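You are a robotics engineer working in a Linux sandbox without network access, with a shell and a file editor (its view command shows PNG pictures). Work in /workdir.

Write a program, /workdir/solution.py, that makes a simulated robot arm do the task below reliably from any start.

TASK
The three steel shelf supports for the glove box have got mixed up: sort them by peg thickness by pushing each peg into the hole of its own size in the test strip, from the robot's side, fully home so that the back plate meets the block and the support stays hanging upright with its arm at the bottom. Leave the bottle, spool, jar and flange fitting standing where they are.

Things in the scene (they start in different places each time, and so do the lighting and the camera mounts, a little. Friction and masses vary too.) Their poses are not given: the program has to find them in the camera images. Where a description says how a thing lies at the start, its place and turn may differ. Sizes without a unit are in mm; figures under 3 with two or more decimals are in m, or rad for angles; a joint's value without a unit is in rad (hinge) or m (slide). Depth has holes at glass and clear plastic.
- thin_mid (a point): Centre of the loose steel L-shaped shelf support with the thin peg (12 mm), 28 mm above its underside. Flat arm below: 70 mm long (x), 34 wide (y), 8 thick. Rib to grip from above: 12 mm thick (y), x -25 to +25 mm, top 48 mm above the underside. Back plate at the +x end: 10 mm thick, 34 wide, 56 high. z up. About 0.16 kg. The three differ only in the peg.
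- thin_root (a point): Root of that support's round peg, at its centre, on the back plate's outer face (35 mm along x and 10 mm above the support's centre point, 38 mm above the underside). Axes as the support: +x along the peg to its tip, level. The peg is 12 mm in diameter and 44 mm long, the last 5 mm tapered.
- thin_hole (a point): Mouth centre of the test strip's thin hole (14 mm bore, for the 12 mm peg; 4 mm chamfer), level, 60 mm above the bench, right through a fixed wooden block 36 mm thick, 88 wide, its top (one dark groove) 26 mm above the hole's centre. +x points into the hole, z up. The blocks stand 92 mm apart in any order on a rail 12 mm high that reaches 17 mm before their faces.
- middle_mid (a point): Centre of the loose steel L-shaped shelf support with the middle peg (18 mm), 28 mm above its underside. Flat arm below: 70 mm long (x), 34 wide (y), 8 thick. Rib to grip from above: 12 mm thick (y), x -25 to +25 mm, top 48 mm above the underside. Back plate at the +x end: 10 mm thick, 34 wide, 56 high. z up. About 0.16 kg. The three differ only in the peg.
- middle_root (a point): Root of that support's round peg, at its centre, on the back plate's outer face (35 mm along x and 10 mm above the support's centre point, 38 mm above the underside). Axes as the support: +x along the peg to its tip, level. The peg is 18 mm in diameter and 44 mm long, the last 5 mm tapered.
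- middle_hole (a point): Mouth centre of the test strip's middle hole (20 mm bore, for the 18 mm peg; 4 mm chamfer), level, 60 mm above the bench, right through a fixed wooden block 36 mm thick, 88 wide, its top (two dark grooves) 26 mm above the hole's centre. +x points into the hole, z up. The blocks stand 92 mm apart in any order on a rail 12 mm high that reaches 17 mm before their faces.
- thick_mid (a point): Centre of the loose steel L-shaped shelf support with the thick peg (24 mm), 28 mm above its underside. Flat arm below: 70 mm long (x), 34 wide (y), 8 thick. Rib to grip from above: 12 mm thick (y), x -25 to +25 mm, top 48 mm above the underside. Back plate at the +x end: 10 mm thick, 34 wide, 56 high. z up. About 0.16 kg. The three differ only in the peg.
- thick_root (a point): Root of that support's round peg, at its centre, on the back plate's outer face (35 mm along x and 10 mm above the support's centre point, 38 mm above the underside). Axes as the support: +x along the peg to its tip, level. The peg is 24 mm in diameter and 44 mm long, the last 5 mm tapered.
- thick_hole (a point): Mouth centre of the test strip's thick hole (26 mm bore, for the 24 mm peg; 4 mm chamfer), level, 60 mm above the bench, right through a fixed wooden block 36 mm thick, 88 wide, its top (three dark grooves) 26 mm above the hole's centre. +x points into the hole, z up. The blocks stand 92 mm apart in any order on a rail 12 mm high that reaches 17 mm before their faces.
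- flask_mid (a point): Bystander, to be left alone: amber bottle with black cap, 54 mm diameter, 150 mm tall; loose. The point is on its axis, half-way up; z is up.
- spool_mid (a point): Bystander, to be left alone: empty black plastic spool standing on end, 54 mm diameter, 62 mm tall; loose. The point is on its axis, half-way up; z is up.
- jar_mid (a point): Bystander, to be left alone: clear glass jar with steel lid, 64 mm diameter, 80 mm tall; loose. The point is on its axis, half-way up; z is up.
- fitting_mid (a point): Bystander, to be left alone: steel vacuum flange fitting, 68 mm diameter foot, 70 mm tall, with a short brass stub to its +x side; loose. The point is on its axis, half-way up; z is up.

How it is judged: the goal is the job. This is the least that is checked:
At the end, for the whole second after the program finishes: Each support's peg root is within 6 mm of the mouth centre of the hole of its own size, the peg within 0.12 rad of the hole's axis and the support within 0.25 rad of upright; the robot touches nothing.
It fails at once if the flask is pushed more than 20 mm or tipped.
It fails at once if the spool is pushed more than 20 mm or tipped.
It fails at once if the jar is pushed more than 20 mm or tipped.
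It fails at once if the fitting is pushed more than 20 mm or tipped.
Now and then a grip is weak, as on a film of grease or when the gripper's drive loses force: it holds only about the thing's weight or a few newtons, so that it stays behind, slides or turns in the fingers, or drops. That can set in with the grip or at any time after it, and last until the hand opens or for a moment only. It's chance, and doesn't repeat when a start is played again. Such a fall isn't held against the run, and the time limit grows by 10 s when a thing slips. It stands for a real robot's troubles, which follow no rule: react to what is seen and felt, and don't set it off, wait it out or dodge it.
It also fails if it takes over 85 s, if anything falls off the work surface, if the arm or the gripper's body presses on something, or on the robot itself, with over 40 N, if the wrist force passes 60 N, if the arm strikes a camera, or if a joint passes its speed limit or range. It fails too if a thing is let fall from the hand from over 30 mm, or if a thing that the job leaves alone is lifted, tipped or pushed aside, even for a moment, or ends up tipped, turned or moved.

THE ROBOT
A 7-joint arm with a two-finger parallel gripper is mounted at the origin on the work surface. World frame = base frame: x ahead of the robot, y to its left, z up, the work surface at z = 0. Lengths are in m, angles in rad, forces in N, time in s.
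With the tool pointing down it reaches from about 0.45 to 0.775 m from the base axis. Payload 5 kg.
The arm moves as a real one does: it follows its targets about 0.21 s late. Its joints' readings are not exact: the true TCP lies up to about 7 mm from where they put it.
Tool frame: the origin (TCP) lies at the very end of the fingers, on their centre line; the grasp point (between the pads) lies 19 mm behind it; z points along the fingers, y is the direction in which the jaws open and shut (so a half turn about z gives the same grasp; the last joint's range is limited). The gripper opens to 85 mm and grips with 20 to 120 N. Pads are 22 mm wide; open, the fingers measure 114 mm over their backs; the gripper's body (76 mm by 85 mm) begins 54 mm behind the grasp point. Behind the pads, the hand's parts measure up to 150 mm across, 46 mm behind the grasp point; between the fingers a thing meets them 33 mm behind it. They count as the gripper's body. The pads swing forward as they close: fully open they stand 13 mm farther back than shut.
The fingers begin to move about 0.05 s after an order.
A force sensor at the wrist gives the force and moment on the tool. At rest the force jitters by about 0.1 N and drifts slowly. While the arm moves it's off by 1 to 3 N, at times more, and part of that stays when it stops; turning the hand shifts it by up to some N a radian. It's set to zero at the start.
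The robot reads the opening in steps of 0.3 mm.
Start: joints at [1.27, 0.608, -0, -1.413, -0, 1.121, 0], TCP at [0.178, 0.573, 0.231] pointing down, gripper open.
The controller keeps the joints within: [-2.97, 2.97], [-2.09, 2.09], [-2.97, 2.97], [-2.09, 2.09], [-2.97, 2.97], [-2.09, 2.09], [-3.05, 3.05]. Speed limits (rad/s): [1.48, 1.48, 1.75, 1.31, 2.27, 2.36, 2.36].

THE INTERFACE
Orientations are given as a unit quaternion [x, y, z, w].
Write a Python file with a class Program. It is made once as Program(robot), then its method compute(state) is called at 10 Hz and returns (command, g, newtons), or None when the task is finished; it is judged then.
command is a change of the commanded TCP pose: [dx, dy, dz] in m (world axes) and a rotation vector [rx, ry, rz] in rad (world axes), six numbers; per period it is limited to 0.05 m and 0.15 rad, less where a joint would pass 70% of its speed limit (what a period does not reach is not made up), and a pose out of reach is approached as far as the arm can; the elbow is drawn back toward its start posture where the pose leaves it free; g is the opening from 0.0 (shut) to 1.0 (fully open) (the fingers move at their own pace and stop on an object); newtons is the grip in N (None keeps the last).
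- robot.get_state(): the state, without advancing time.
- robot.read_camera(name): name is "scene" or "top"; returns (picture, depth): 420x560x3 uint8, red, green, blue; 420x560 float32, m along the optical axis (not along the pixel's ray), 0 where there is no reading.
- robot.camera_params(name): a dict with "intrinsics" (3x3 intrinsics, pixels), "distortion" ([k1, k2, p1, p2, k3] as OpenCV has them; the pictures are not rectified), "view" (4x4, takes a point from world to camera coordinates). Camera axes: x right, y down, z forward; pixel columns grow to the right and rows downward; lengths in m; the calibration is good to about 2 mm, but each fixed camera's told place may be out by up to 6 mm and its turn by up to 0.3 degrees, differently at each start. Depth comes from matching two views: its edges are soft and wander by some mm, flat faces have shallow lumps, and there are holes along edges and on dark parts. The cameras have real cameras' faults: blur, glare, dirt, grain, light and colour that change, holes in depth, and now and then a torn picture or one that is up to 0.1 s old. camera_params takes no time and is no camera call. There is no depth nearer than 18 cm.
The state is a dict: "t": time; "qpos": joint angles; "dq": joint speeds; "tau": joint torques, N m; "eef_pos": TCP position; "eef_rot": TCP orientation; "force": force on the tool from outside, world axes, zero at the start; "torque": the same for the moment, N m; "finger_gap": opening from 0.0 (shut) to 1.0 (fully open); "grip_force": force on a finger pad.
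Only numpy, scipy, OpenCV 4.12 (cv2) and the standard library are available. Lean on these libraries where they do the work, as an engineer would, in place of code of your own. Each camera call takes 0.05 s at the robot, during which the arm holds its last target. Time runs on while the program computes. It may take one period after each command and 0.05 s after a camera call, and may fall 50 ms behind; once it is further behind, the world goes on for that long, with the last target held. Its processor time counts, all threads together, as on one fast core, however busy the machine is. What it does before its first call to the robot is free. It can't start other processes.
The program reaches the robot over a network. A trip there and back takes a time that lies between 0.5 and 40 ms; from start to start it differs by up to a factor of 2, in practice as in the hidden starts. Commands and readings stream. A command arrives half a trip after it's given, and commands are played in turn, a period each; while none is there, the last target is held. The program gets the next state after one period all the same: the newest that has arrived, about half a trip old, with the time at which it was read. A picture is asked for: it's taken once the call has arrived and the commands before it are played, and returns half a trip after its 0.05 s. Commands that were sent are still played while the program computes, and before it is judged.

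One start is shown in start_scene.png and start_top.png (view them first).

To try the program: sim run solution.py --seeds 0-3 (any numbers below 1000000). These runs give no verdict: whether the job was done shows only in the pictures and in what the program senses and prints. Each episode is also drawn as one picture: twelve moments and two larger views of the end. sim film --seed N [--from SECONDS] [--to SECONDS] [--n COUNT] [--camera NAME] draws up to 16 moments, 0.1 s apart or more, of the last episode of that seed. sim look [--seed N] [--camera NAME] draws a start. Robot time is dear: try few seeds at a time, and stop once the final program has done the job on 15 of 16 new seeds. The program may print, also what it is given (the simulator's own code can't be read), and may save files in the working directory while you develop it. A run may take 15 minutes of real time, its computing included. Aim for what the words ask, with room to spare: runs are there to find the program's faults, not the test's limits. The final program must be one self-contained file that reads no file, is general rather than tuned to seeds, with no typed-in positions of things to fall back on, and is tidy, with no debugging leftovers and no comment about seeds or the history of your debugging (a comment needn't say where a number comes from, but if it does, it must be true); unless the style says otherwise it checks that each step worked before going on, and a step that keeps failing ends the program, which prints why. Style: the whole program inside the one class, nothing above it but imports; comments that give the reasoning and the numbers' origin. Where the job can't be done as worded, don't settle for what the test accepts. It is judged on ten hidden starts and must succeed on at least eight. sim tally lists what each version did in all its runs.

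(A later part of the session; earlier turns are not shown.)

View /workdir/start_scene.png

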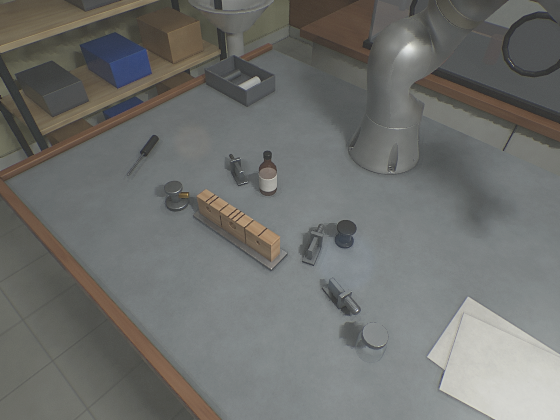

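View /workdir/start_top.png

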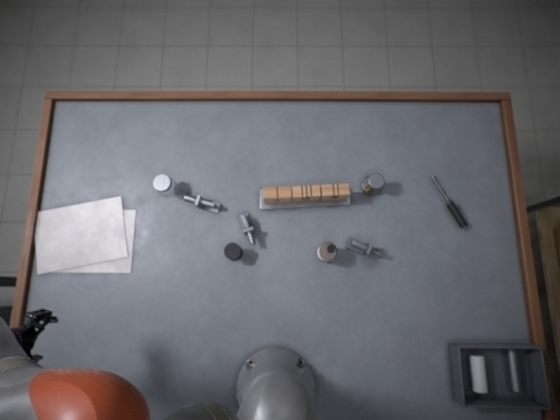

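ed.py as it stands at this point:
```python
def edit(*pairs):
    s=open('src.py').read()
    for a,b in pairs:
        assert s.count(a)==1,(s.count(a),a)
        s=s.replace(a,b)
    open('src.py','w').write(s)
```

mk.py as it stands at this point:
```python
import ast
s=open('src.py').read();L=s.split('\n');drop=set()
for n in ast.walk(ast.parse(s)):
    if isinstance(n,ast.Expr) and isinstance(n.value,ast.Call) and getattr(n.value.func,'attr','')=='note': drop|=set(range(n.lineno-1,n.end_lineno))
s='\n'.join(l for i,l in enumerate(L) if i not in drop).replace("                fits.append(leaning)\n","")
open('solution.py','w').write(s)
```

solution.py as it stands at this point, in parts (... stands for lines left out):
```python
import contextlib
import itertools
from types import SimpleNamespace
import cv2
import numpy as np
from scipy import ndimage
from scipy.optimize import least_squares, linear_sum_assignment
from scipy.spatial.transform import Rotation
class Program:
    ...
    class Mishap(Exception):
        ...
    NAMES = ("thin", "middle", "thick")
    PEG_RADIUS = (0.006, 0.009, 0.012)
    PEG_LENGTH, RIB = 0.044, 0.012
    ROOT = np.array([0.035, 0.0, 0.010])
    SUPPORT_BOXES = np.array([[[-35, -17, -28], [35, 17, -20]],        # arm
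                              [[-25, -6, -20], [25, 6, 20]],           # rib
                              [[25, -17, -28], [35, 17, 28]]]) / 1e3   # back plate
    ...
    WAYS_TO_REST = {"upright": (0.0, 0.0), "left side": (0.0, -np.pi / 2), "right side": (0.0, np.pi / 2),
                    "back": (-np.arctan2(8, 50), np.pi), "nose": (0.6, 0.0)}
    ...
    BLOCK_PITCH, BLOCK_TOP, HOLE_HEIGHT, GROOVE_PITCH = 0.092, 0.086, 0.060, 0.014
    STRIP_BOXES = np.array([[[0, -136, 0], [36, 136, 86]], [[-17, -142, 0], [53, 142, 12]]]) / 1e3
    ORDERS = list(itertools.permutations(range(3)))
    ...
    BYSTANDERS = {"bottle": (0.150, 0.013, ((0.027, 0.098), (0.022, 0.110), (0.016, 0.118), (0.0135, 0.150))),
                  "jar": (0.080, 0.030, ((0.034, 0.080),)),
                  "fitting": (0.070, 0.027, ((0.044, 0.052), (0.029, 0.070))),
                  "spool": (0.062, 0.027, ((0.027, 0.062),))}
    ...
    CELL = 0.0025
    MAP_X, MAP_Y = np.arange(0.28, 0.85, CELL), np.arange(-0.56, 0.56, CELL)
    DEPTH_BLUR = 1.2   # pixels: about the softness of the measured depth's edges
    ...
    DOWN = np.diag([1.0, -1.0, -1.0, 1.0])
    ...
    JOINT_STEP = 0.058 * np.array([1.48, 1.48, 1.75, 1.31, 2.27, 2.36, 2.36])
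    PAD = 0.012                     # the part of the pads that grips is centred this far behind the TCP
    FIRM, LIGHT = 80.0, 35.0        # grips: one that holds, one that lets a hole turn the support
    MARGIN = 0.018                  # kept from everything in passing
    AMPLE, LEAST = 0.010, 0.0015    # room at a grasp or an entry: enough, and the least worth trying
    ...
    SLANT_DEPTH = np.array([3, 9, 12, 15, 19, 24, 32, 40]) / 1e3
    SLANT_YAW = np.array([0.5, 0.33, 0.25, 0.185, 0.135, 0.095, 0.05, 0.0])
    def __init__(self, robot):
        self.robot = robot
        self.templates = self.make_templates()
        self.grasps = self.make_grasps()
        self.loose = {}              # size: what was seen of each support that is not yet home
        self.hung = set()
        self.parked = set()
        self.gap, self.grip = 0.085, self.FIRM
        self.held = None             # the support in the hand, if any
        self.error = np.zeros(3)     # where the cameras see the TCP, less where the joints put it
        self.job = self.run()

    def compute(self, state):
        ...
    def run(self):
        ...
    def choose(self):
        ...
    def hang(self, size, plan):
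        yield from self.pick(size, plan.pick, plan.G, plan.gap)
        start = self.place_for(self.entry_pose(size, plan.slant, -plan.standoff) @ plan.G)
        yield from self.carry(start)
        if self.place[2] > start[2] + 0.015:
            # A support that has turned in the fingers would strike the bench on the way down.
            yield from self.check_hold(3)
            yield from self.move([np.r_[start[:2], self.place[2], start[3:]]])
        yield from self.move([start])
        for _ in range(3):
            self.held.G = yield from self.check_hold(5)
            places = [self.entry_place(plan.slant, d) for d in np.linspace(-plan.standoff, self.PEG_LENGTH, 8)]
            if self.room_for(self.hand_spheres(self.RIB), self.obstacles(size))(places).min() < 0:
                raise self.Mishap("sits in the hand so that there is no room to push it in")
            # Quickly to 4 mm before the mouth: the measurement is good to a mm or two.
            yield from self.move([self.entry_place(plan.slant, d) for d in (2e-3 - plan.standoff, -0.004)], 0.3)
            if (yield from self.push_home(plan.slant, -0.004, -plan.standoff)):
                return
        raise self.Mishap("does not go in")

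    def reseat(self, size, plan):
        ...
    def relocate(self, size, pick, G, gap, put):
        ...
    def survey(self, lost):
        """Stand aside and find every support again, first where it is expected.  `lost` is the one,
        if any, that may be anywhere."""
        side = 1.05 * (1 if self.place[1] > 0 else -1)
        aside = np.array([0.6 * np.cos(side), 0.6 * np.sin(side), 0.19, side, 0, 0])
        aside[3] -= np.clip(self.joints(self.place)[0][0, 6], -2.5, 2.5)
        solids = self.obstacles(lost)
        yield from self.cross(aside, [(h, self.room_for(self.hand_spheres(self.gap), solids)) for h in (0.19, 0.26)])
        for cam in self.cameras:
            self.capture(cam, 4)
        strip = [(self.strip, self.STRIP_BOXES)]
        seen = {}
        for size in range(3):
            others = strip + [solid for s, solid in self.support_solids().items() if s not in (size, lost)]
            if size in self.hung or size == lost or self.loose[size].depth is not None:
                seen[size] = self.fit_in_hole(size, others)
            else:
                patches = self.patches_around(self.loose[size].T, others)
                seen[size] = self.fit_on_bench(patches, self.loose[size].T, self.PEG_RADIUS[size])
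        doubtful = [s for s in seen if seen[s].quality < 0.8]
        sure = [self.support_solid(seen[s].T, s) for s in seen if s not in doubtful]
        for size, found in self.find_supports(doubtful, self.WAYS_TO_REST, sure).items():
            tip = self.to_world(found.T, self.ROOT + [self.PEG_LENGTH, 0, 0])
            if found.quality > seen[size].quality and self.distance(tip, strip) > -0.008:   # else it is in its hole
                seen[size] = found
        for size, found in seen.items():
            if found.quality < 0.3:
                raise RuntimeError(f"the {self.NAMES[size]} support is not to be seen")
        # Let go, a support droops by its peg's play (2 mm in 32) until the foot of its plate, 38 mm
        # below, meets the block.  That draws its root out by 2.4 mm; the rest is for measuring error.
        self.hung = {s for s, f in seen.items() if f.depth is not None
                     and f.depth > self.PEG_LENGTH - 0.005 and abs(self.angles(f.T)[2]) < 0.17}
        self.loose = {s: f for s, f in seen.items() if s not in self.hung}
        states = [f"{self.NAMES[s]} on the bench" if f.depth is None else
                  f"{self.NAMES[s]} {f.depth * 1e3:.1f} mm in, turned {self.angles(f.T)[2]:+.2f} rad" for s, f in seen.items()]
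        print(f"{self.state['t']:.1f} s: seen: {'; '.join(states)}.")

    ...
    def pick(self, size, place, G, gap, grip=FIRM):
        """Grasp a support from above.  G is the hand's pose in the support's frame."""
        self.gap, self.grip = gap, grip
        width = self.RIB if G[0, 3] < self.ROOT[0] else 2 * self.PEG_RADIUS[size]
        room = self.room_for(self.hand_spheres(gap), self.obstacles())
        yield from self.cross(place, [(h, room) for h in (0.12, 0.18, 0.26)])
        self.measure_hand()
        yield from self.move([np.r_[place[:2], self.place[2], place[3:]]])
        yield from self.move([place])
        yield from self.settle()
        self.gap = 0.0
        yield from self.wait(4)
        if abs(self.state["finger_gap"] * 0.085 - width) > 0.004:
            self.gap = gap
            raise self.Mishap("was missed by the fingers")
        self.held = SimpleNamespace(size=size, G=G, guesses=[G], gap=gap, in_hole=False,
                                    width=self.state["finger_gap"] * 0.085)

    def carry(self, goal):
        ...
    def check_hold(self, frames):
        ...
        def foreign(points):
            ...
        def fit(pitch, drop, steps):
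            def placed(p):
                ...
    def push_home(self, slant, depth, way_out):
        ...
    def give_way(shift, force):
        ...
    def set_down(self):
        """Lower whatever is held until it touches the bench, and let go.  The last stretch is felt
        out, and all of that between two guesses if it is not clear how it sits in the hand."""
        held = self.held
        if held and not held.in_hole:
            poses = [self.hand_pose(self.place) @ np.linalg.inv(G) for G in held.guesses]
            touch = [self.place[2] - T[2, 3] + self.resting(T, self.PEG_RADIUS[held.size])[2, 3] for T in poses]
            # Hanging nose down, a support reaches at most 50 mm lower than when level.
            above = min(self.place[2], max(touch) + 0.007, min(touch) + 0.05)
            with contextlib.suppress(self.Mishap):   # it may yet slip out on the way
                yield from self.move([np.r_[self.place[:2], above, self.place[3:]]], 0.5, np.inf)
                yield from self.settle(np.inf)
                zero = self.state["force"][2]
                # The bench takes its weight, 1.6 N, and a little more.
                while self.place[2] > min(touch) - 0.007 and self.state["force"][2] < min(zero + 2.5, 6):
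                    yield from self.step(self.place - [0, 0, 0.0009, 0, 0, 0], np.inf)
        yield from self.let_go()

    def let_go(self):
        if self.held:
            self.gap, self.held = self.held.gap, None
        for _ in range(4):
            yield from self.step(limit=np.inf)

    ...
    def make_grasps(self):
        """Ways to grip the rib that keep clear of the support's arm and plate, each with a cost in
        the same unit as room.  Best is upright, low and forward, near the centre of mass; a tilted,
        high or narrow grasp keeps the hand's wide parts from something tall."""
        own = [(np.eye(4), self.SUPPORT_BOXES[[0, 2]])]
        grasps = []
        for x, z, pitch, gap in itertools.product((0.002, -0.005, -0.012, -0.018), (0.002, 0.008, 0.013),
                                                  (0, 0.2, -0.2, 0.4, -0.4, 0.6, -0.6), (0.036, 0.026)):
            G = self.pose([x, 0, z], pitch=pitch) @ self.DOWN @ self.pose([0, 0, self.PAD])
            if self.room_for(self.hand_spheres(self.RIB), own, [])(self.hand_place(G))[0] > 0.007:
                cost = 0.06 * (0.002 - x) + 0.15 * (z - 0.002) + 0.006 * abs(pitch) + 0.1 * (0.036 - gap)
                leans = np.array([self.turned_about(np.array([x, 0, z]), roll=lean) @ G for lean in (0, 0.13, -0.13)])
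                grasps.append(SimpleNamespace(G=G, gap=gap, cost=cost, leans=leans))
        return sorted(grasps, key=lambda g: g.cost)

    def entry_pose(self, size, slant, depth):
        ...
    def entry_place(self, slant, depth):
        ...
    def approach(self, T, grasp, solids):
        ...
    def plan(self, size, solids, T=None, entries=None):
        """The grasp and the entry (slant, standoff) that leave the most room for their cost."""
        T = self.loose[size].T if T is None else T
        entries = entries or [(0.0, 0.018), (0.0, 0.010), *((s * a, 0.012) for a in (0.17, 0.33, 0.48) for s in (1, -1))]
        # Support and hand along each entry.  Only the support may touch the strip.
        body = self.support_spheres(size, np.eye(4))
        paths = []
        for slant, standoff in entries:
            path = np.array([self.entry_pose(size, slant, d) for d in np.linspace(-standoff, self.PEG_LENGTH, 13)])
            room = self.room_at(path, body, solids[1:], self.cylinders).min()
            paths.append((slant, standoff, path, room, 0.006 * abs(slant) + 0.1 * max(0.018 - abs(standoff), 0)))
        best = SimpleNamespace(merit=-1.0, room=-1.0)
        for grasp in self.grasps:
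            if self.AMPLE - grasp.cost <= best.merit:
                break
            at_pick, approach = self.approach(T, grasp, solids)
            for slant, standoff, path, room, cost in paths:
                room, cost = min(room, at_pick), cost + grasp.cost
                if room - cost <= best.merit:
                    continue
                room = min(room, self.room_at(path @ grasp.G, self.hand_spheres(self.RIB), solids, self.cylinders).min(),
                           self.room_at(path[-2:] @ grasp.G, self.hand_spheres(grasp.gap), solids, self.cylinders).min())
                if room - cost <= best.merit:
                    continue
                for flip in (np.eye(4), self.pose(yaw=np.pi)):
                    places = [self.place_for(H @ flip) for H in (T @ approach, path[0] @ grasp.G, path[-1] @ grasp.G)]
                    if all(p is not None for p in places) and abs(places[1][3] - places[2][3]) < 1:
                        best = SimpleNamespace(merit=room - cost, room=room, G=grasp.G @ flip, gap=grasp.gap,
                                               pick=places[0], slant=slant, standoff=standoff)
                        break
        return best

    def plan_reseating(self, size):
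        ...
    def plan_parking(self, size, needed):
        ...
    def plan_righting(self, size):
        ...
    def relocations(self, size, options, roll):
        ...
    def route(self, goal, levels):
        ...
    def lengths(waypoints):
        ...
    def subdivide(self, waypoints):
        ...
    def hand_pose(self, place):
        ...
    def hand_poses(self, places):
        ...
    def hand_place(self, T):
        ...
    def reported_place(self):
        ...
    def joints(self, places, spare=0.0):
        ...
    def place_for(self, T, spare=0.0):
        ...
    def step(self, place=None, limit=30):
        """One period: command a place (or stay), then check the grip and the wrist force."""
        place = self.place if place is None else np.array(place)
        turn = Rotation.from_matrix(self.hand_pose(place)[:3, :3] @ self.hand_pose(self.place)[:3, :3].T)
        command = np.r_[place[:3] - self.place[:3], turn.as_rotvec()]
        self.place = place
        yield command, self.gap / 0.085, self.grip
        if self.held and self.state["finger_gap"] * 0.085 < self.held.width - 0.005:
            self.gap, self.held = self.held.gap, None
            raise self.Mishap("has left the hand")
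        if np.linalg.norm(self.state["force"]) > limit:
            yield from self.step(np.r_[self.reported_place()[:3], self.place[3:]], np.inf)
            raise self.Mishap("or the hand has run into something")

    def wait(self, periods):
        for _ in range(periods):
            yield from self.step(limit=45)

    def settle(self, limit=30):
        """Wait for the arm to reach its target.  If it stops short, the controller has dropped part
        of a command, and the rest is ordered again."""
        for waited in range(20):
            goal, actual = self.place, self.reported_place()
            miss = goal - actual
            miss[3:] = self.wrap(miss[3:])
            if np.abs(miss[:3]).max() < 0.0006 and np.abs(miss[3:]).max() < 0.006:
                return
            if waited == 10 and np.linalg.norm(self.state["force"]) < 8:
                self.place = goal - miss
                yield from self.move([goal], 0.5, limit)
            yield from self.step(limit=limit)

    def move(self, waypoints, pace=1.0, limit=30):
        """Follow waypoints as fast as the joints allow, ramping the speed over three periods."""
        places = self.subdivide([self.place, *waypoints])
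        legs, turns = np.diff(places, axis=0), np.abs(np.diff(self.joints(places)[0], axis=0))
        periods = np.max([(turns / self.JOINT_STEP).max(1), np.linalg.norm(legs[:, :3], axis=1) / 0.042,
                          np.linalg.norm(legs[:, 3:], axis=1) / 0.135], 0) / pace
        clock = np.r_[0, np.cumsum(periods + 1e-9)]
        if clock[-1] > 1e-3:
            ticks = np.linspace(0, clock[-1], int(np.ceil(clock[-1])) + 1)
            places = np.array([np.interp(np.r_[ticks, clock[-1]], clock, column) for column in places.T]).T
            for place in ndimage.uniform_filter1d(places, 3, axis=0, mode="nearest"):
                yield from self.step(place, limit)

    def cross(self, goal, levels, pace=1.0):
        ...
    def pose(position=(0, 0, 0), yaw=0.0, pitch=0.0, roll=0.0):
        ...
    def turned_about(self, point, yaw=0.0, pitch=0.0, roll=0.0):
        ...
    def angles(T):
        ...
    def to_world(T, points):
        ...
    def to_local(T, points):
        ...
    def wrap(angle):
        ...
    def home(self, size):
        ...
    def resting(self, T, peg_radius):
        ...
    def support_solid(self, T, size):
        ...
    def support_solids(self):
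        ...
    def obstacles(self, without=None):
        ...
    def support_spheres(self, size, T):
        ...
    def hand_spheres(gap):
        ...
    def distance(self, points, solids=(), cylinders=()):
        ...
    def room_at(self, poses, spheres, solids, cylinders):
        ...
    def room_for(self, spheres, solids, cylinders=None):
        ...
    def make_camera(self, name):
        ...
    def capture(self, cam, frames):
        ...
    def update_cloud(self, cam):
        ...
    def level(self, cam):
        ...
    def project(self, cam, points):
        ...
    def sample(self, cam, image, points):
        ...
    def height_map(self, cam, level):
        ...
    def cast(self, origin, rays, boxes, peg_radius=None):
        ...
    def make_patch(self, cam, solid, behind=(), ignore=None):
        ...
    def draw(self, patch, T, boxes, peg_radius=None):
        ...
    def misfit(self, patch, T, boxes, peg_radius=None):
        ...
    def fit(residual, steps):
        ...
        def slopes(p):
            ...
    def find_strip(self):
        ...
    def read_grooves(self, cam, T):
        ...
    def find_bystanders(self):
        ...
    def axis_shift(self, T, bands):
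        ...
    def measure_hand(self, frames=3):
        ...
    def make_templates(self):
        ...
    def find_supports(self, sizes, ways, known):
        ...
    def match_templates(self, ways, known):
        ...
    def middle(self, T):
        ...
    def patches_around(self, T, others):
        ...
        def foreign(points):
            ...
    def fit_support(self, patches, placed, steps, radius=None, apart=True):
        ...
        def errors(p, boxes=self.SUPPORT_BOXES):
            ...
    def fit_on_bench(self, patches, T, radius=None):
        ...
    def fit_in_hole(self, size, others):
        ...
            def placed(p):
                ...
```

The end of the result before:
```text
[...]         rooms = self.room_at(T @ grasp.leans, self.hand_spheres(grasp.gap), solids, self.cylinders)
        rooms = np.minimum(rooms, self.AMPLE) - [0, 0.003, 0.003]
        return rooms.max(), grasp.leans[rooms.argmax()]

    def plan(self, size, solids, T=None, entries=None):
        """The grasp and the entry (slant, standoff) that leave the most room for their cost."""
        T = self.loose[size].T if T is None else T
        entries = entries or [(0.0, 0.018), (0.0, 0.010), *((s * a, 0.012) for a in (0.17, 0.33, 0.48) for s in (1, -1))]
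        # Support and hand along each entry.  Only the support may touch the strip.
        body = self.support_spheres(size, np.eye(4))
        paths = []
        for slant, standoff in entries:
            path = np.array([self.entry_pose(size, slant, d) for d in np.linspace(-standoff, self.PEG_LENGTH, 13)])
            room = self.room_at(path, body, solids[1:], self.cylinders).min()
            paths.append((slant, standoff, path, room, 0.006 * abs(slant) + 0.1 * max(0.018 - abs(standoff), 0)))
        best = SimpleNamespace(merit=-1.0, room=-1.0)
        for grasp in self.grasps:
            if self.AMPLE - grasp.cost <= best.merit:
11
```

```bash
cd /workdir; python3 - <<'E'
from ed import edit
import re
edit(
("        self.gap, self.grip = 0.085, self.FIRM\n","        self.gap, self.shut, self.grip = 0.085, False, self.FIRM   # the opening applies when not shut\n"),
("        self.gap = 0.0\n        yield from self.wait(4)\n","        self.shut = True\n        yield from self.wait(4)\n"),
("            self.gap = gap\n            raise","            raise"),
('''guesses=[G], gap=gap, in_hole=False,
                                    width=self.state["finger_gap"] * 0.085)''','''guesses=[G], in_hole=False, width=width)'''),
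('''        width = self.RIB if G[0, 3] < self.ROOT[0] else 2 * self.PEG_RADIUS[size]
''','''        width = self.RIB if G[0, 3] < self.ROOT[0] else 2 * self.PEG_RADIUS[size]   # by the rib, or the peg
'''),
('''        if self.held:
            self.gap, self.held = self.held.gap, None
        for _ in range(4):
            yield from self.step(limit=np.inf)
''','''        self.shut, self.held = False, None
        yield from self.wait(4, guarded=False)
'''),
("            self.gap, self.held = self.held.gap, None\n","            self.held = None\n"),
("yield command, self.gap / 0.085, self.grip","yield command, 0.0 if self.shut else self.gap / 0.085, self.grip"),
("self.held.width - 0.005","self.held.width - 0.006"),
('''    def wait(self, periods):
        for _ in range(periods):
            yield from self.step(limit=45)''','''    def wait(self, periods, guarded=True):
        for _ in range(periods):
            yield from self.step(guarded=guarded)'''),
('''if np.linalg.norm(self.state["force"]) > limit:''','''if guarded and np.linalg.norm(self.state["force"]) > 38:   # well short of the 60 N allowed'''),
("(self.place[2], min" if False else "            # Quickly to 4 mm before the mouth: the measurement is good to a mm or two.\n            yield from self.move([self.entry_place(plan.slant, d) for d in (2e-3 - plan.standoff, -0.004)], 0.3)",
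 "            # Line up, then quickly to 4 mm before the mouth: the measurement is good to a mm or two.\n            yield from self.move([self.entry_place(plan.slant, d) for d in (0.002 - plan.standoff, -0.004)], 0.3)"),
('''        states = [f"{self.NAMES[s]} on the bench" if f.depth is None else
                  f"{self.NAMES[s]} {f.depth * 1e3:.1f} mm in, turned {self.angles(f.T)[2]:+.2f} rad" for s, f in seen.items()]
''','''        states = [f"{name} {'on the bench' if f.depth is None else f'{f.depth * 1e3:.1f} mm in'}, "
                  f"roll {self.angles(f.T)[2]:+.2f}" for name, f in zip(self.NAMES, seen.values())]
'''),
('''        entries = entries or [(0.0, 0.018), (0.0, 0.010), *((s * a, 0.012) for a in (0.17, 0.33, 0.48) for s in (1, -1))]''',
'''        entries = entries or [(0.0, 0.018), (0.0, 0.010)] + [(a, 0.012) for a in (0.17, -0.17, 0.33, -0.33, 0.48, -0.48)]'''),
("""        the same unit as room.  Best is upright, low and forward, near the centre of mass; a tilted,""","""        the same unit as room.  Best is upright, low and forward, towards the centre of mass; a tilted,"""),
)
s=open('src.py').read()
s=s.replace("limit=30","guarded=True").replace(", 45)",")").replace("0.5, np.inf)","0.5, guarded=False)").replace("self.settle(np.inf)","self.settle(guarded=False)").replace("], np.inf)\n","], guarded=False)\n").replace("limit=limit","guarded=guarded").replace("0.5, limit)","0.5, guarded)").replace("(place, limit)","(place, guarded)")
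open('src.py','w').write(s)
E
python3 mk.py; grep -n 'limit\|np.inf\|guarded' solution.py; awk 'length>120{print FNR": "$0}' solution.py; sed -n '420,$p' solution.py
```

```text
58:    # Most a joint may turn in a period: 58 % of its speed limit, as the controller cuts at 70 %.
354:                yield from self.move([np.r_[self.place[:2], above, self.place[3:]]], 0.5, guarded=False)
355:                yield from self.settle(guarded=False)
359:                    yield from self.step(self.place - [0, 0, 0.0009, 0, 0, 0], guarded=False)
364:        yield from self.wait(4, guarded=False)
566:    def step(self, place=None, guarded=True):
576:        if guarded and np.linalg.norm(self.state["force"]) > 38:   # well short of the 60 N allowed
577:            yield from self.step(np.r_[self.reported_place()[:3], self.place[3:]], guarded=False)
580:    def wait(self, periods, guarded=True):
582:            yield from self.step(guarded=guarded)
584:    def settle(self, guarded=True):
595:                yield from self.move([goal], 0.5, guarded)
596:            yield from self.step(guarded=guarded)
598:    def move(self, waypoints, pace=1.0, guarded=True):
609:                yield from self.step(place, guarded)
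701:        nearest = np.full(points.shape[:-1], guarded=False)
784:        depth = np.full(rays.shape[1], np.inf, np.float32)
406:         entries = entries or [(0.0, 0.018), (0.0, 0.010)] + [(a, 0.012) for a in (0.17, -0.17, 0.33, -0.33, 0.48, -0.48)]
423:                 room = min(room, self.room_at(path @ grasp.G, self.hand_spheres(self.RIB), solids, self.cylinders).min(),
424:                            self.room_at(path[-2:] @ grasp.G, self.hand_spheres(grasp.gap), solids, self.cylinders).min())
459:         grasps = np.array([across @ self.pose(pitch=p) @ self.DOWN @ self.pose([0, 0, 0.008]) for p in (0, 0.35, -0.35)])
461:         rooms = np.minimum(self.room_at(T @ grasps, self.hand_spheres(gap), self.obstacles(size), self.cylinders), 0.005)
473:         spots = sorted(itertools.product(np.arange(0.42, 0.68, 0.035), np.arange(-0.36, 0.37, 0.04), np.arange(-4, 4) * np.pi / 4),
498:             for dx, dy, turned in itertools.product((-0.1, -0.05, 0, 0.05, 0.1), (-0.12, -0.06, 0, 0.06, 0.12), (0, 0.5, 1)):
831:         drawn = cv2.GaussianBlur(cv2.resize(fine, (columns, rows), interpolation=cv2.INTER_AREA), (0, 0), self.DEPTH_BLUR)
839:         result = least_squares(residual, np.zeros(len(steps)), slopes, x_scale=10 * np.array(steps), max_nfev=7, ftol=0.01)
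1028:             return np.concatenate([self.misfit(patch, T + sign * shift, boxes, peg) for patch, sign in zip(patches, (1, -1))])
                room, cost = min(room, at_pick), cost + grasp.cost
                if room - cost <= best.merit:
                    continue
                room = min(room, self.room_at(path @ grasp.G, self.hand_spheres(self.RIB), solids, self.cylinders).min(),
                           self.room_at(path[-2:] @ grasp.G, self.hand_spheres(grasp.gap), solids, self.cylinders).min())
                if room - cost <= best.merit:
                    continue
                for flip in (np.eye(4), self.pose(yaw=np.pi)):
                    places = [self.place_for(H @ flip) for H in (T @ approach, path[0] @ grasp.G, path[-1] @ grasp.G)]
                    if all(p is not None for p in places) and abs(places[1][3] - places[2][3]) < 1:
                        best = SimpleNamespace(merit=room - cost, room=room, G=grasp.G @ flip, gap=grasp.gap,
                                               pick=places[0], slant=slant, standoff=standoff)
                        break
        return best

    def plan_reseating(self, size):
        """The hand follows a lodged support's roll only so far; the jaws take out the rest."""
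        found = self.loose[size]
        roll = self.angles(found.T)[2]
        T = found.T @ self.turned_about(self.ROOT, roll=np.clip(roll, -0.45, 0.45) - roll)
        return self.plan(size, self.obstacles(size), T, [(0.0, -found.depth)])

    def plan_parking(self, size, needed):
        """Move a support to open bench, if both that and its entry from there leave the room needed."""
        T, solids = self.loose[size].T, self.obstacles(size)
        fixed = [solids[0]] + [self.support_solid(self.home(s), s) for s in self.hung]
        picks = sorted(((*self.approach(T, g, solids), g) for g in self.grasps), key=lambda o: o[2].cost - o[0])
        options = [(g.G, g.gap, approach) for room, approach, g in picks if room >= needed]
        spots = itertools.islice(self.relocations(size, options[:8], 0.0), 0, 15, 5)
        return next((action for S, action in spots if self.plan(size, fixed, S).room >= needed), None)

    def plan_righting(self, size):
        """Take a fallen support by its peg and roll it 1.25 rad towards upright.  From its side that
        is well past its tipping point (0.6 rad from upright), so it settles on its arm."""
        T = self.loose[size].T
        roll = self.angles(T)[2]
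        sense = np.sign(roll)
        # The hand starts leaning against the roll, to end with its outer links clear of the bench.
        across = self.pose(self.ROOT + [0.024, 0, 0], roll=0.12 * sense - roll)
        grasps = np.array([across @ self.pose(pitch=p) @ self.DOWN @ self.pose([0, 0, 0.008]) for p in (0, 0.35, -0.35)])
        gap = 2 * self.PEG_RADIUS[size] + 0.016
        rooms = np.minimum(self.room_at(T @ grasps, self.hand_spheres(gap), self.obstacles(size), self.cylinders), 0.005)
        options = [(grasps[k], gap, grasps[k]) for k in np.argsort(-rooms, kind="stable") if rooms[k] >= self.LEAST]
        return next((action for _, action in self.relocations(size, options, roll - 1.25 * sense)), None)

    def relocations(self, size, options, roll):
        """Yield (pose, action) for open spots, nearest first and off the approaches to the holes,
        where a grasp (G, gap, G before the jaws close) can set the support down with this roll."""
        T = self.loose[size].T
        approaches = (self.strip, np.array([[[-0.125, -0.11, 0], [0, 0.11, 0.03]]]))
        solids = self.obstacles(size) + [approaches]
        rest = self.resting(self.pose(roll=roll), self.PEG_RADIUS[size])
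        yaw = self.angles(T)[0]
        spots = sorted(itertools.product(np.arange(0.42, 0.68, 0.035), np.arange(-0.36, 0.37, 0.04), np.arange(-4, 4) * np.pi / 4),
                       key=lambda s: np.hypot(s[0] - T[0, 3], s[1] - T[1, 3]) + 0.08 * abs(s[2]))
        spots = np.array([self.pose([x, y, 0], yaw + turn) @ rest for x, y, turn in spots])
        spots = spots[self.room_at(spots, self.support_spheres(size, np.eye(4)), solids, self.cylinders) > 0.025]
        for G, gap, approach in options:
            free = spots[self.room_at(spots @ G, self.hand_spheres(0.05), solids, self.cylinders) > self.MARGIN]
            for flip in (np.eye(4), self.pose(yaw=np.pi)):
                pick = self.place_for(T @ approach @ flip)
                for S in free if pick is not None else ():
                    # With some to spare in the joints, since the hand also lifts and draws back there.
                    put = self.place_for(S @ G @ flip, spare=0.15)
                    if put is not None:
                        yield S, self.relocate(size, pick, G @ flip, gap, put)

    def route(self, goal, levels):
        """A level way from above the hand to above the goal, round a corner if need be.  `levels`
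        are (height, room function), in order of preference.  Returns places and that function."""
        for height, room in levels:
            first, last = self.place.copy(), goal.copy()
            first[2] = last[2] = max(height, min(self.place[2], 0.18))
            # Near its ends, a way may be as tight as they are; but lifting must not make them worse.
            ends = room([first, last])
            if np.any(ends < np.minimum(room([self.place, goal]) - 0.001, 0.008)):
                continue
            ways = [[first, last]]
            for dx, dy, turned in itertools.product((-0.1, -0.05, 0, 0.05, 0.1), (-0.12, -0.06, 0, 0.06, 0.12), (0, 0.5, 1)):
                corner = np.r_[(first[:3] + last[:3]) / 2 + [dx, dy, 0], first[3:] + turned * (last[3:] - first[3:])]
                ways.append([first, corner, last])
            for way in sorted(ways, key=lambda w: (len(w), self.lengths(w).sum())):
                # The ramps and the arm's lag round a corner off over some 45 mm.
                places = ndimage.gaussian_filter1d(self.subdivide(way), 4.5, axis=0, mode="nearest")
                places[[0, -1]] = first, last
                gone = np.arange(len(places)) * 0.002
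                needed = np.minimum(self.MARGIN, np.minimum(ends[0] + gone, ends[1] + gone[::-1]) - 0.003)
                if (all(np.all(room(places[k]) >= needed[k]) for k in (np.s_[len(places) // 12::7], np.s_[:]))
                        and self.joints(places, spare=-0.04)[1].all()):
                    return self.subdivide(way), room
        raise RuntimeError("there is no clear way for the hand")

    @staticmethod
    def lengths(waypoints):
        """The length of each leg, a radian counting as the 0.1 m that it moves a peg's tip."""
        return np.linalg.norm(np.diff(waypoints, axis=0) * [1, 1, 1, 0.1, 0.1, 0.1], axis=1)

    def subdivide(self, waypoints):
        """Places every 10 mm along the waypoints."""
        along = np.r_[0, np.cumsum(self.lengths(waypoints) + 1e-9)]
        marks = np.linspace(0, along[-1], int(along[-1] / 0.01) + 2)
        return np.array([np.interp(marks, along, column) for column in np.transpose(waypoints)]).T

    # ------------------------------------------------------------------ the arm

    def hand_pose(self, place):
        return self.pose(place[:3], *place[3:]) @ self.DOWN

    def hand_poses(self, places):
        places = np.atleast_2d(places)
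        T = np.tile(np.eye(4), (len(places), 1, 1))
        T[:, :3, :3], T[:, :3, 3] = Rotation.from_euler("ZYX", places[:, 3:]).as_matrix(), places[:, :3]
        return T @ self.DOWN

    def hand_place(self, T):
        return np.r_[T[:3, 3], self.angles(T @ self.DOWN)]

    def reported_place(self):
        T = self.pose(self.state["eef_pos"] + self.error)
        T[:3, :3] = Rotation.from_quat(self.state["eef_rot"]).as_matrix()
        return self.hand_place(T)

    def joints(self, places, spare=0.0):
        """Joint angles for places, with the elbow up, and whether they are in range with some to
        spare.  The last is not wrapped.  The lengths (shoulder height 0.36, upper arm 0.42, forearm
        0.40, wrist to TCP 0.30) are a KUKA iiwa 14's with this hand; they fit the start pose given."""
        places, T = np.atleast_2d(places), self.hand_poses(places)
        wrist = T[:, :3, 3] - 0.30 * T[:, :3, 2] - [0, 0, 0.36]
        span = np.linalg.norm(wrist, axis=1)
        base = np.arctan2(wrist[:, 1], wrist[:, 0])
        elbow = np.arccos(np.clip((span ** 2 - 0.42 ** 2 - 0.40 ** 2) / (2 * 0.42 * 0.40), -1, 1))
        shoulder = np.arccos(wrist[:, 2] / span) - np.arctan2(0.40 * np.sin(elbow), 0.42 + 0.40 * np.cos(elbow))
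        forearm = Rotation.from_euler("ZY", np.c_[base, shoulder + elbow])
        twist, bend, last = (forearm.inv() * Rotation.from_matrix(T[:, :3, :3])).as_euler("ZYZ").T
        last = base - places[:, 3] + self.wrap(last - np.pi - base + places[:, 3])
        in_range = ((np.abs(elbow - 1.28) < 0.79 - spare) & (np.abs(bend - 1.14) < 0.86 - spare)
                    & (np.abs(twist) < 2.5) & (np.abs(last) < 2.97 - spare))
        return np.c_[base, shoulder, 0 * base, -elbow, twist, bend, last], in_range

    def place_for(self, T, spare=0.0):
        """The place that gives the hand pose T, or None if the arm cannot take it."""
        place = self.hand_place(T)
        last = self.joints(place)[0][0, 6]
        place[3] += last - self.wrap(last)
        return place if self.joints(place, spare)[1][0] else None

    def step(self, place=None, guarded=True):
        """One period: command a place (or stay), then check the grip and the wrist force."""
        place = self.place if place is None else np.array(place)
        turn = Rotation.from_matrix(self.hand_pose(place)[:3, :3] @ self.hand_pose(self.place)[:3, :3].T)
        command = np.r_[place[:3] - self.place[:3], turn.as_rotvec()]
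        self.place = place
        yield command, 0.0 if self.shut else self.gap / 0.085, self.grip
        if self.held and self.state["finger_gap"] * 0.085 < self.held.width - 0.006:
            self.held = None
            raise self.Mishap("has left the hand")
        if guarded and np.linalg.norm(self.state["force"]) > 38:   # well short of the 60 N allowed
            yield from self.step(np.r_[self.reported_place()[:3], self.place[3:]], guarded=False)
            raise self.Mishap("or the hand has run into something")

    def wait(self, periods, guarded=True):
        for _ in range(periods):
            yield from self.step(guarded=guarded)

    def settle(self, guarded=True):
        """Wait for the arm to reach its target.  If it stops short, the controller has dropped part
        of a command, and the rest is ordered again."""
        for waited in range(20):
            goal, actual = self.place, self.reported_place()
            miss = goal - actual
            miss[3:] = self.wrap(miss[3:])
            if np.abs(miss[:3]).max() < 0.0006 and np.abs(miss[3:]).max() < 0.006:
                return
            if waited == 10 and np.linalg.norm(self.state["force"]) < 8:
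                self.place = goal - miss
                yield from self.move([goal], 0.5, guarded)
            yield from self.step(guarded=guarded)

    def move(self, waypoints, pace=1.0, guarded=True):
        """Follow waypoints as fast as the joints allow, ramping the speed over three periods."""
        places = self.subdivide([self.place, *waypoints])
        legs, turns = np.diff(places, axis=0), np.abs(np.diff(self.joints(places)[0], axis=0))
        periods = np.max([(turns / self.JOINT_STEP).max(1), np.linalg.norm(legs[:, :3], axis=1) / 0.042,
                          np.linalg.norm(legs[:, 3:], axis=1) / 0.135], 0) / pace
        clock = np.r_[0, np.cumsum(periods + 1e-9)]
        if clock[-1] > 1e-3:
            ticks = np.linspace(0, clock[-1], int(np.ceil(clock[-1])) + 1)
            places = np.array([np.interp(np.r_[ticks, clock[-1]], clock, column) for column in places.T]).T
            for place in ndimage.uniform_filter1d(places, 3, axis=0, mode="nearest"):
                yield from self.step(place, guarded)

    def cross(self, goal, levels, pace=1.0):
        """Go straight up, then across to above the goal, and come to rest.  The arm's error changes
        by some mm across the bench, so before a tight arrival the hand is measured again."""
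        places, room = self.route(goal, levels)
        yield from self.move(places[:1])
        rooms = room(places)
        if rooms[-1] < 0.009 < 0.015 < rooms.max():
            stop = np.flatnonzero(rooms > 0.015)[-1]
            yield from self.move(places[:stop + 1], pace)
            yield from self.settle()
            self.measure_hand()
            places, pace = places[stop:], 0.4
< truncated lines 231-432 >
...ast(self.to_local(T, patch.origin), rays, boxes, peg_radius))

    def misfit(self, patch, T, boxes, peg_radius=None):
        """Drawn less measured depth, in units of 10 mm, blurred as the camera blurs it.  Larger
        errors are compressed, so that something the model lacks cannot drag the fit far."""
        rows, columns = patch.use.shape
        fine = self.draw(patch, T, boxes, peg_radius).reshape(2 * rows, 2 * columns)
        drawn = cv2.GaussianBlur(cv2.resize(fine, (columns, rows), interpolation=cv2.INTER_AREA), (0, 0), self.DEPTH_BLUR)
        return np.arcsinh((drawn[patch.use] - patch.depth).astype(float) / 0.01)

    @staticmethod
    def fit(residual, steps):
        """Least squares from zero.  A drawing changes in jumps, so slopes are taken over `steps`."""
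        def slopes(p):
            return np.array([(residual(p + d) - residual(p - d)) / (2 * d.sum()) for d in np.diag(steps)]).T
        result = least_squares(residual, np.zeros(len(steps)), slopes, x_scale=10 * np.array(steps), max_nfev=7, ftol=0.01)
        return result.x, result.cost

    # ------------------------------------------------------------------ finding things

    def find_strip(self):
        """Fit the strip in each camera.  The cameras' told places err independently, so both
        are moved to agree on the mean of the two fits."""
        heights = self.height_map(self.top, self.BLOCK_TOP)
        tops = ndimage.binary_opening(np.abs(heights - self.BLOCK_TOP) < 0.012, iterations=2)
        # A band 36 mm by 272 mm, facing the robot, collects the most of what is as high as the blocks.
        u, v = np.meshgrid(*[np.arange(-60, 61) * self.CELL] * 2, indexing="ij")
        best = (0, None)
        for yaw in np.arange(-0.8, 0.81, 0.05):
            across, along = np.abs(u * np.cos(yaw) + v * np.sin(yaw)), np.abs(v * np.cos(yaw) - u * np.sin(yaw))
            band = ((across < 0.018) & (along < 0.136)).astype(np.float32)
            score = cv2.filter2D(tops.astype(np.float32), -1, band / band.sum(), borderType=cv2.BORDER_CONSTANT)
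            i, j = np.unravel_index(score.argmax(), score.shape)
            if score[i, j] > best[0]:
                best = (score[i, j], self.pose([self.MAP_X[i], self.MAP_Y[j], 0], yaw) @ self.pose([-0.018, 0, 0]))
        if best[0] < 0.45:
            raise RuntimeError("the test strip is not to be seen")
        fits, grooves = [], 0
        for cam in self.cameras:
            patch = self.make_patch(cam, (best[1], self.STRIP_BOXES))
            p, _ = self.fit(lambda p: self.misfit(patch, best[1] @ self.pose([*p[:2], 0], p[2]), self.STRIP_BOXES),
                            [0.001, 0.001, 0.01])
            T = best[1] @ self.pose([*p[:2], 0], p[2])
            scores, shifts = self.read_grooves(cam, T)
            grooves = grooves + scores
            fits.append((T, shifts))
        order = self.ORDERS[np.argmax(grooves)]
        # The grooves place the blocks along the strip more sharply than the depth does.
        fits = [T @ self.pose([0, shifts[np.argmax(grooves)], 0]) for T, shifts in fits]
        self.strip = self.pose(np.mean([T[:3, 3] for T in fits], 0), np.mean([self.angles(T)[0] for T in fits]))
        for cam, T in zip(self.cameras, fits):
            cam.T = self.strip @ np.linalg.inv(T) @ cam.T
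            self.update_cloud(cam)
        self.holes = [self.strip @ self.pose([0, (order.index(size) - 1) * self.BLOCK_PITCH, self.HOLE_HEIGHT])
                      for size in range(3)]

    def read_grooves(self, cam, T):
        """For each order of the blocks: how well its dark lines (grooves, and the gaps between
        blocks) match the brightness along the strip's top, and at what shift along the strip."""
        along = np.arange(-0.125, 0.125, 0.0005)
        grid = np.stack(np.meshgrid(np.linspace(0.009, 0.027, 7), along, [self.BLOCK_TOP], indexing="ij"), -1)
        points = self.to_world(T, grid[:, :, 0])
        profile = np.median([self.sample(cam, picture.mean(2), points).mean(0) for picture in cam.pictures], 0)
        darkness = 1 - profile / np.maximum(ndimage.grey_closing(profile, 40), 1)
        shifts = np.arange(-0.005, 0.005, 0.00025)
        scores = []
        for order in self.ORDERS:
            lines = [-self.BLOCK_PITCH / 2, self.BLOCK_PITCH / 2]
            for slot, size in enumerate(order):
                lines += list((slot - 1) * self.BLOCK_PITCH + (np.arange(size + 1) - size / 2) * self.GROOVE_PITCH)
            scores.append([np.interp(np.add(lines, shift), along, darkness).mean() for shift in shifts])
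        return np.max(scores, 1), shifts[np.argmax(scores, 1)]

    def find_bystanders(self):
        """Each shows the top camera a disc at its own height.  The tallest is taken first, and
        what is explained is struck out."""
        self.cylinders = []
        for name, (height, radius, shape) in self.BYSTANDERS.items():
            heights = self.height_map(self.top, height)
            cells = np.argwhere(np.abs(heights - height) < 0.008)
            points = np.c_[self.MAP_X[cells[:, 0]], self.MAP_Y[cells[:, 1]], np.full(len(cells), height)]
            cells = cells[self.distance(points, [(self.strip, self.STRIP_BOXES)], self.cylinders) > 0.006]
            face = np.zeros_like(heights)
            face[tuple(cells.T)] = 1
            # A disc, less the ring around it: the hand or a wider face scores nothing.
            reach = np.hypot(*np.mgrid[-20:21, -20:21]) * self.CELL
            disc, ring = reach < radius - 0.002, np.abs(reach - radius - 0.008) < 0.003
            score = (cv2.filter2D(face, -1, disc / disc.sum())
                     - cv2.filter2D(np.float32(heights > height - 0.008), -1, ring / ring.sum()))
            i, j = np.unravel_index(score.argmax(), score.shape)
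            if score[i, j] < 0.3:
                raise RuntimeError(f"the {name} is not to be seen")
            cells = cells[np.hypot(*(cells - [i, j]).T) * self.CELL < radius + 0.004]
            cells = cells[heights[tuple(cells.T)] > np.median(heights[tuple(cells.T)]) - 0.003]
            x, y = self.MAP_X[cells[:, 0]].mean(), self.MAP_Y[cells[:, 1]].mean()
            if name == "bottle":
                # The hand must at times pass close by it, and its label says more than its small cap.
                shift = self.axis_shift(self.pose([x, y, 0]), [(0.025, 0.060, 0.027)])
                x, y = np.array([x, y]) + 0.7 * shift
            self.cylinders += [(x, y, *part) for part in shape]

    def axis_shift(self, T, bands):
        """How far, in x and y, the scene camera sees a round thing from the z axis of T.  `bands`
        are (from z, to z, radius).  Zero if too little of it shows."""
        cam = self.scene
        points = cam.cloud[ndimage.binary_erosion(cam.valid, iterations=2)]
        local = self.to_local(T, points[np.all(np.abs(points - T[:3, 3]) < 0.3, axis=1)])
        radii = np.full(len(local), np.nan)
        for low, high, radius in bands:
            radii[(local[:, 2] > low) & (local[:, 2] < high)] = radius
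        near = np.abs(np.hypot(local[:, 0], local[:, 1]) - radii) < 0.016
        if near.sum() < 40:
            return np.zeros(2)
        local, radii = local[near, :2], radii[near]
        return least_squares(lambda p: np.linalg.norm(local - p @ T[:2, :2], axis=1) - radii, np.zeros(2),
                             loss="cauchy", f_scale=0.0015, x_scale=0.01).x

    def measure_hand(self, frames=3):
        """Correct the hand's place by where its round parts are seen: the gripper's base and the
        arm's last link, whose radii were measured in the depth pictures."""
        self.capture(self.scene, frames)
        shift = self.axis_shift(self.hand_pose(self.place), [(-0.163, -0.135, 0.0365), (-0.225, -0.197, 0.0515)])
        self.error[:2] += shift
        self.place = self.place + np.r_[shift, 0, 0, 0, 0]

    def make_templates(self):
        """Height maps of a support in each way it can rest, at 32 headings."""
        u, v = np.meshgrid(*[np.arange(-36, 37) * self.CELL] * 2, indexing="ij")
        rays = np.array([u.ravel(), v.ravel(), np.full(u.size, -10.0)]) / 10   # from 10 m up: all but parallel
        templates = {way: [] for way in self.WAYS_TO_REST}
        for (way, (pitch, roll)), yaw in itertools.product(self.WAYS_TO_REST.items(), np.arange(32) * np.pi / 16):
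            T = self.resting(self.pose(yaw=yaw, pitch=pitch, roll=roll), self.PEG_RADIUS[1])
            depth = self.cast(self.to_local(T, np.array([0, 0, 10.0])), T[:3, :3].T @ rays,
                              self.SUPPORT_BOXES, self.PEG_RADIUS[1])
            heights = np.maximum(10 - depth, 0).reshape(u.shape).astype(np.float32)
            templates[way].append((T, cv2.GaussianBlur(heights, (0, 0), 1.5)))
        return templates

    def find_supports(self, sizes, ways, known):
        """Find supports of the given sizes on the bench, apart from the `known` solids: roughly by
        template in the top view, then by fitting in both views.  Sizes go by the pegs' radii."""
        known = [(self.strip, self.STRIP_BOXES), *known]
        rough = []
        for _ in sizes:
            rough.append(self.match_templates(ways, known + [self.support_solid(r[0], 2) for r in rough]))
        found = []
        for k, starts in enumerate(rough):
            others = known + [self.support_solid(r[0], 2) for r in rough[:k] + rough[k + 1:]]
            patches = self.patches_around(starts[0], others)
            # From above a support looks much the same end for end, so both ends are tried.
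            starts += [self.turned_about(self.middle(T), np.pi) @ T for T in starts[:2]]
            fits = [self.fit_on_bench(patches, T) for T in starts]
            best = min(fits, key=lambda f: f.cost)
            if len(ways) > 1:
                # One that has fallen may also lean on something.
                leaning = self.fit_support(patches, lambda p: best.T @ self.pose(p[:3], *p[3:]),
                                           [0.001] * 3 + [0.03] * 3, best.radius)
                best = leaning if leaning.cost < 0.8 * best.cost else best
            if len(ways) == 1 and best.quality < 0.5:
                raise RuntimeError("three upright supports are not to be seen")
            found.append(best)
        misses = np.subtract.outer([f.radius for f in found], [self.PEG_RADIUS[s] for s in sizes])
        return {sizes[j]: found[i] for i, j in zip(*linear_sum_assignment(misses ** 2))}

    def match_templates(self, ways, known):
        """Rough poses of the plainest support in the top view: one for each way to rest, best first."""
        top = SimpleNamespace(**vars(self.top))
        struck = top.valid & (top.cloud[..., 2] > 0.006)
        points = top.cloud[struck]
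        struck[struck] = (self.distance(points, known, self.cylinders) < 0.007) | (points[:, 2] > 0.085)
        top.valid = top.valid & ~ndimage.binary_dilation(struck)
        heights = self.height_map(top, 0.035)
        matches = []
        for way in ways:
            options = []
            for T, template in self.templates[way]:
                # By how much the support explains the heights better than a bare bench does.
                gain = 2 * cv2.filter2D(heights, -1, template) - (template ** 2).sum()
                i, j = np.unravel_index(gain.argmax(), gain.shape)
                options.append((gain[i, j], self.pose([self.MAP_X[i], self.MAP_Y[j], 0]) @ T))
            matches.append(max(options, key=lambda m: m[0]))
        poses = [T for _, T in sorted(matches, key=lambda m: -m[0])]
        return [T for T in poses if np.linalg.norm(self.middle(T) - self.middle(poses[0])) < 0.05]

    def middle(self, T):
        """Half-way from the end of the rib to the tip of the peg."""
        return self.to_world(T, np.array([0.027, 0, 0]))

    def patches_around(self, T, others):
        """Both cameras' views of a support near T, without the other things (the strip first)."""
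        def foreign(points):
            return (points[..., 2] > 0.095) | ((self.distance(points, others, self.cylinders) < 0.004)
                                               & (points[..., 2] > 0.006))
        return [self.make_patch(cam, self.support_solid(T, 2), others[:1], foreign) for cam in self.cameras]

    def fit_support(self, patches, placed, steps, radius=None, apart=True):
        """Fit the pose `placed(p)`, and the peg's radius too unless it is given.  Away from the
        strip the two views may be a few mm `apart`; that is fitted as well, and shared between them.
        The quality is the share of the support's pixels that are within 10 mm of the drawing."""
        def errors(p, boxes=self.SUPPORT_BOXES):
            T, shift = placed(p[:len(steps)]), np.zeros((4, 4))
            if apart:
                shift[:2, 3] = 0.004 * np.tanh(p[-2:] / 0.004)
            peg = (radius or self.PEG_RADIUS[1] + p[len(steps)]) if len(boxes) else None
            return np.concatenate([self.misfit(patch, T + sign * shift, boxes, peg) for patch, sign in zip(patches, (1, -1))])

        p, cost = self.fit(errors, steps + [0.0007] * (radius is None) + [0.001, 0.001] * apart)
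        left, bare = np.sinh(errors(p)), np.sinh(errors(p, self.SUPPORT_BOXES[:0]))
        covered = np.abs(left - bare) > 0.5
        quality = np.sum(covered & (np.abs(left) < 1)) / max(covered.sum(), 50)
        return SimpleNamespace(T=placed(p[:len(steps)]), radius=radius or self.PEG_RADIUS[1] + p[len(steps)],
                               cost=cost, quality=quality, depth=None)

    def fit_on_bench(self, patches, T, radius=None):
        return self.fit_support(patches, lambda p: self.pose([*p[:2], 0]) @ self.turned_about(self.middle(T), p[2]) @ T,
                                [0.001, 0.001, 0.03], radius)

    def fit_in_hole(self, size, others):
        """Fit how deep a support hangs in its hole and how it is turned.  It droops by the peg's 2 mm
        of play over the length that is in the bore, 32 mm at most."""
        patches = self.patches_around(self.entry_pose(size, 0.0, 0.03), others)
        fits = []
        for depth, roll in ((0.042, 0), (0.032, 0), (0.022, 0), (0.04, 0.6), (0.04, -0.6)):
            def placed(p):
                droop = 0.002 / np.clip(depth + p[0] - 0.009, 0.008, 0.032)
                return (self.holes[size] @ self.pose([0.004, 0, -0.001], 0, -droop, roll + p[1])
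                        @ self.pose([depth + p[0] - 0.004 - self.PEG_LENGTH, 0, 0] - self.ROOT))
            fits.append(self.fit_support(patches, placed, [0.001, 0.04], self.PEG_RADIUS[size], apart=False))
            if fits[-1].quality > 0.88:
                break
        best = min(fits, key=lambda f: f.cost)
        best.depth = self.PEG_LENGTH + self.to_local(self.holes[size], self.to_world(best.T, self.ROOT))[0]
        if not 0.010 < best.depth < self.PEG_LENGTH + 0.004:   # no way to hang
            best.quality = 0.0
        return best
```

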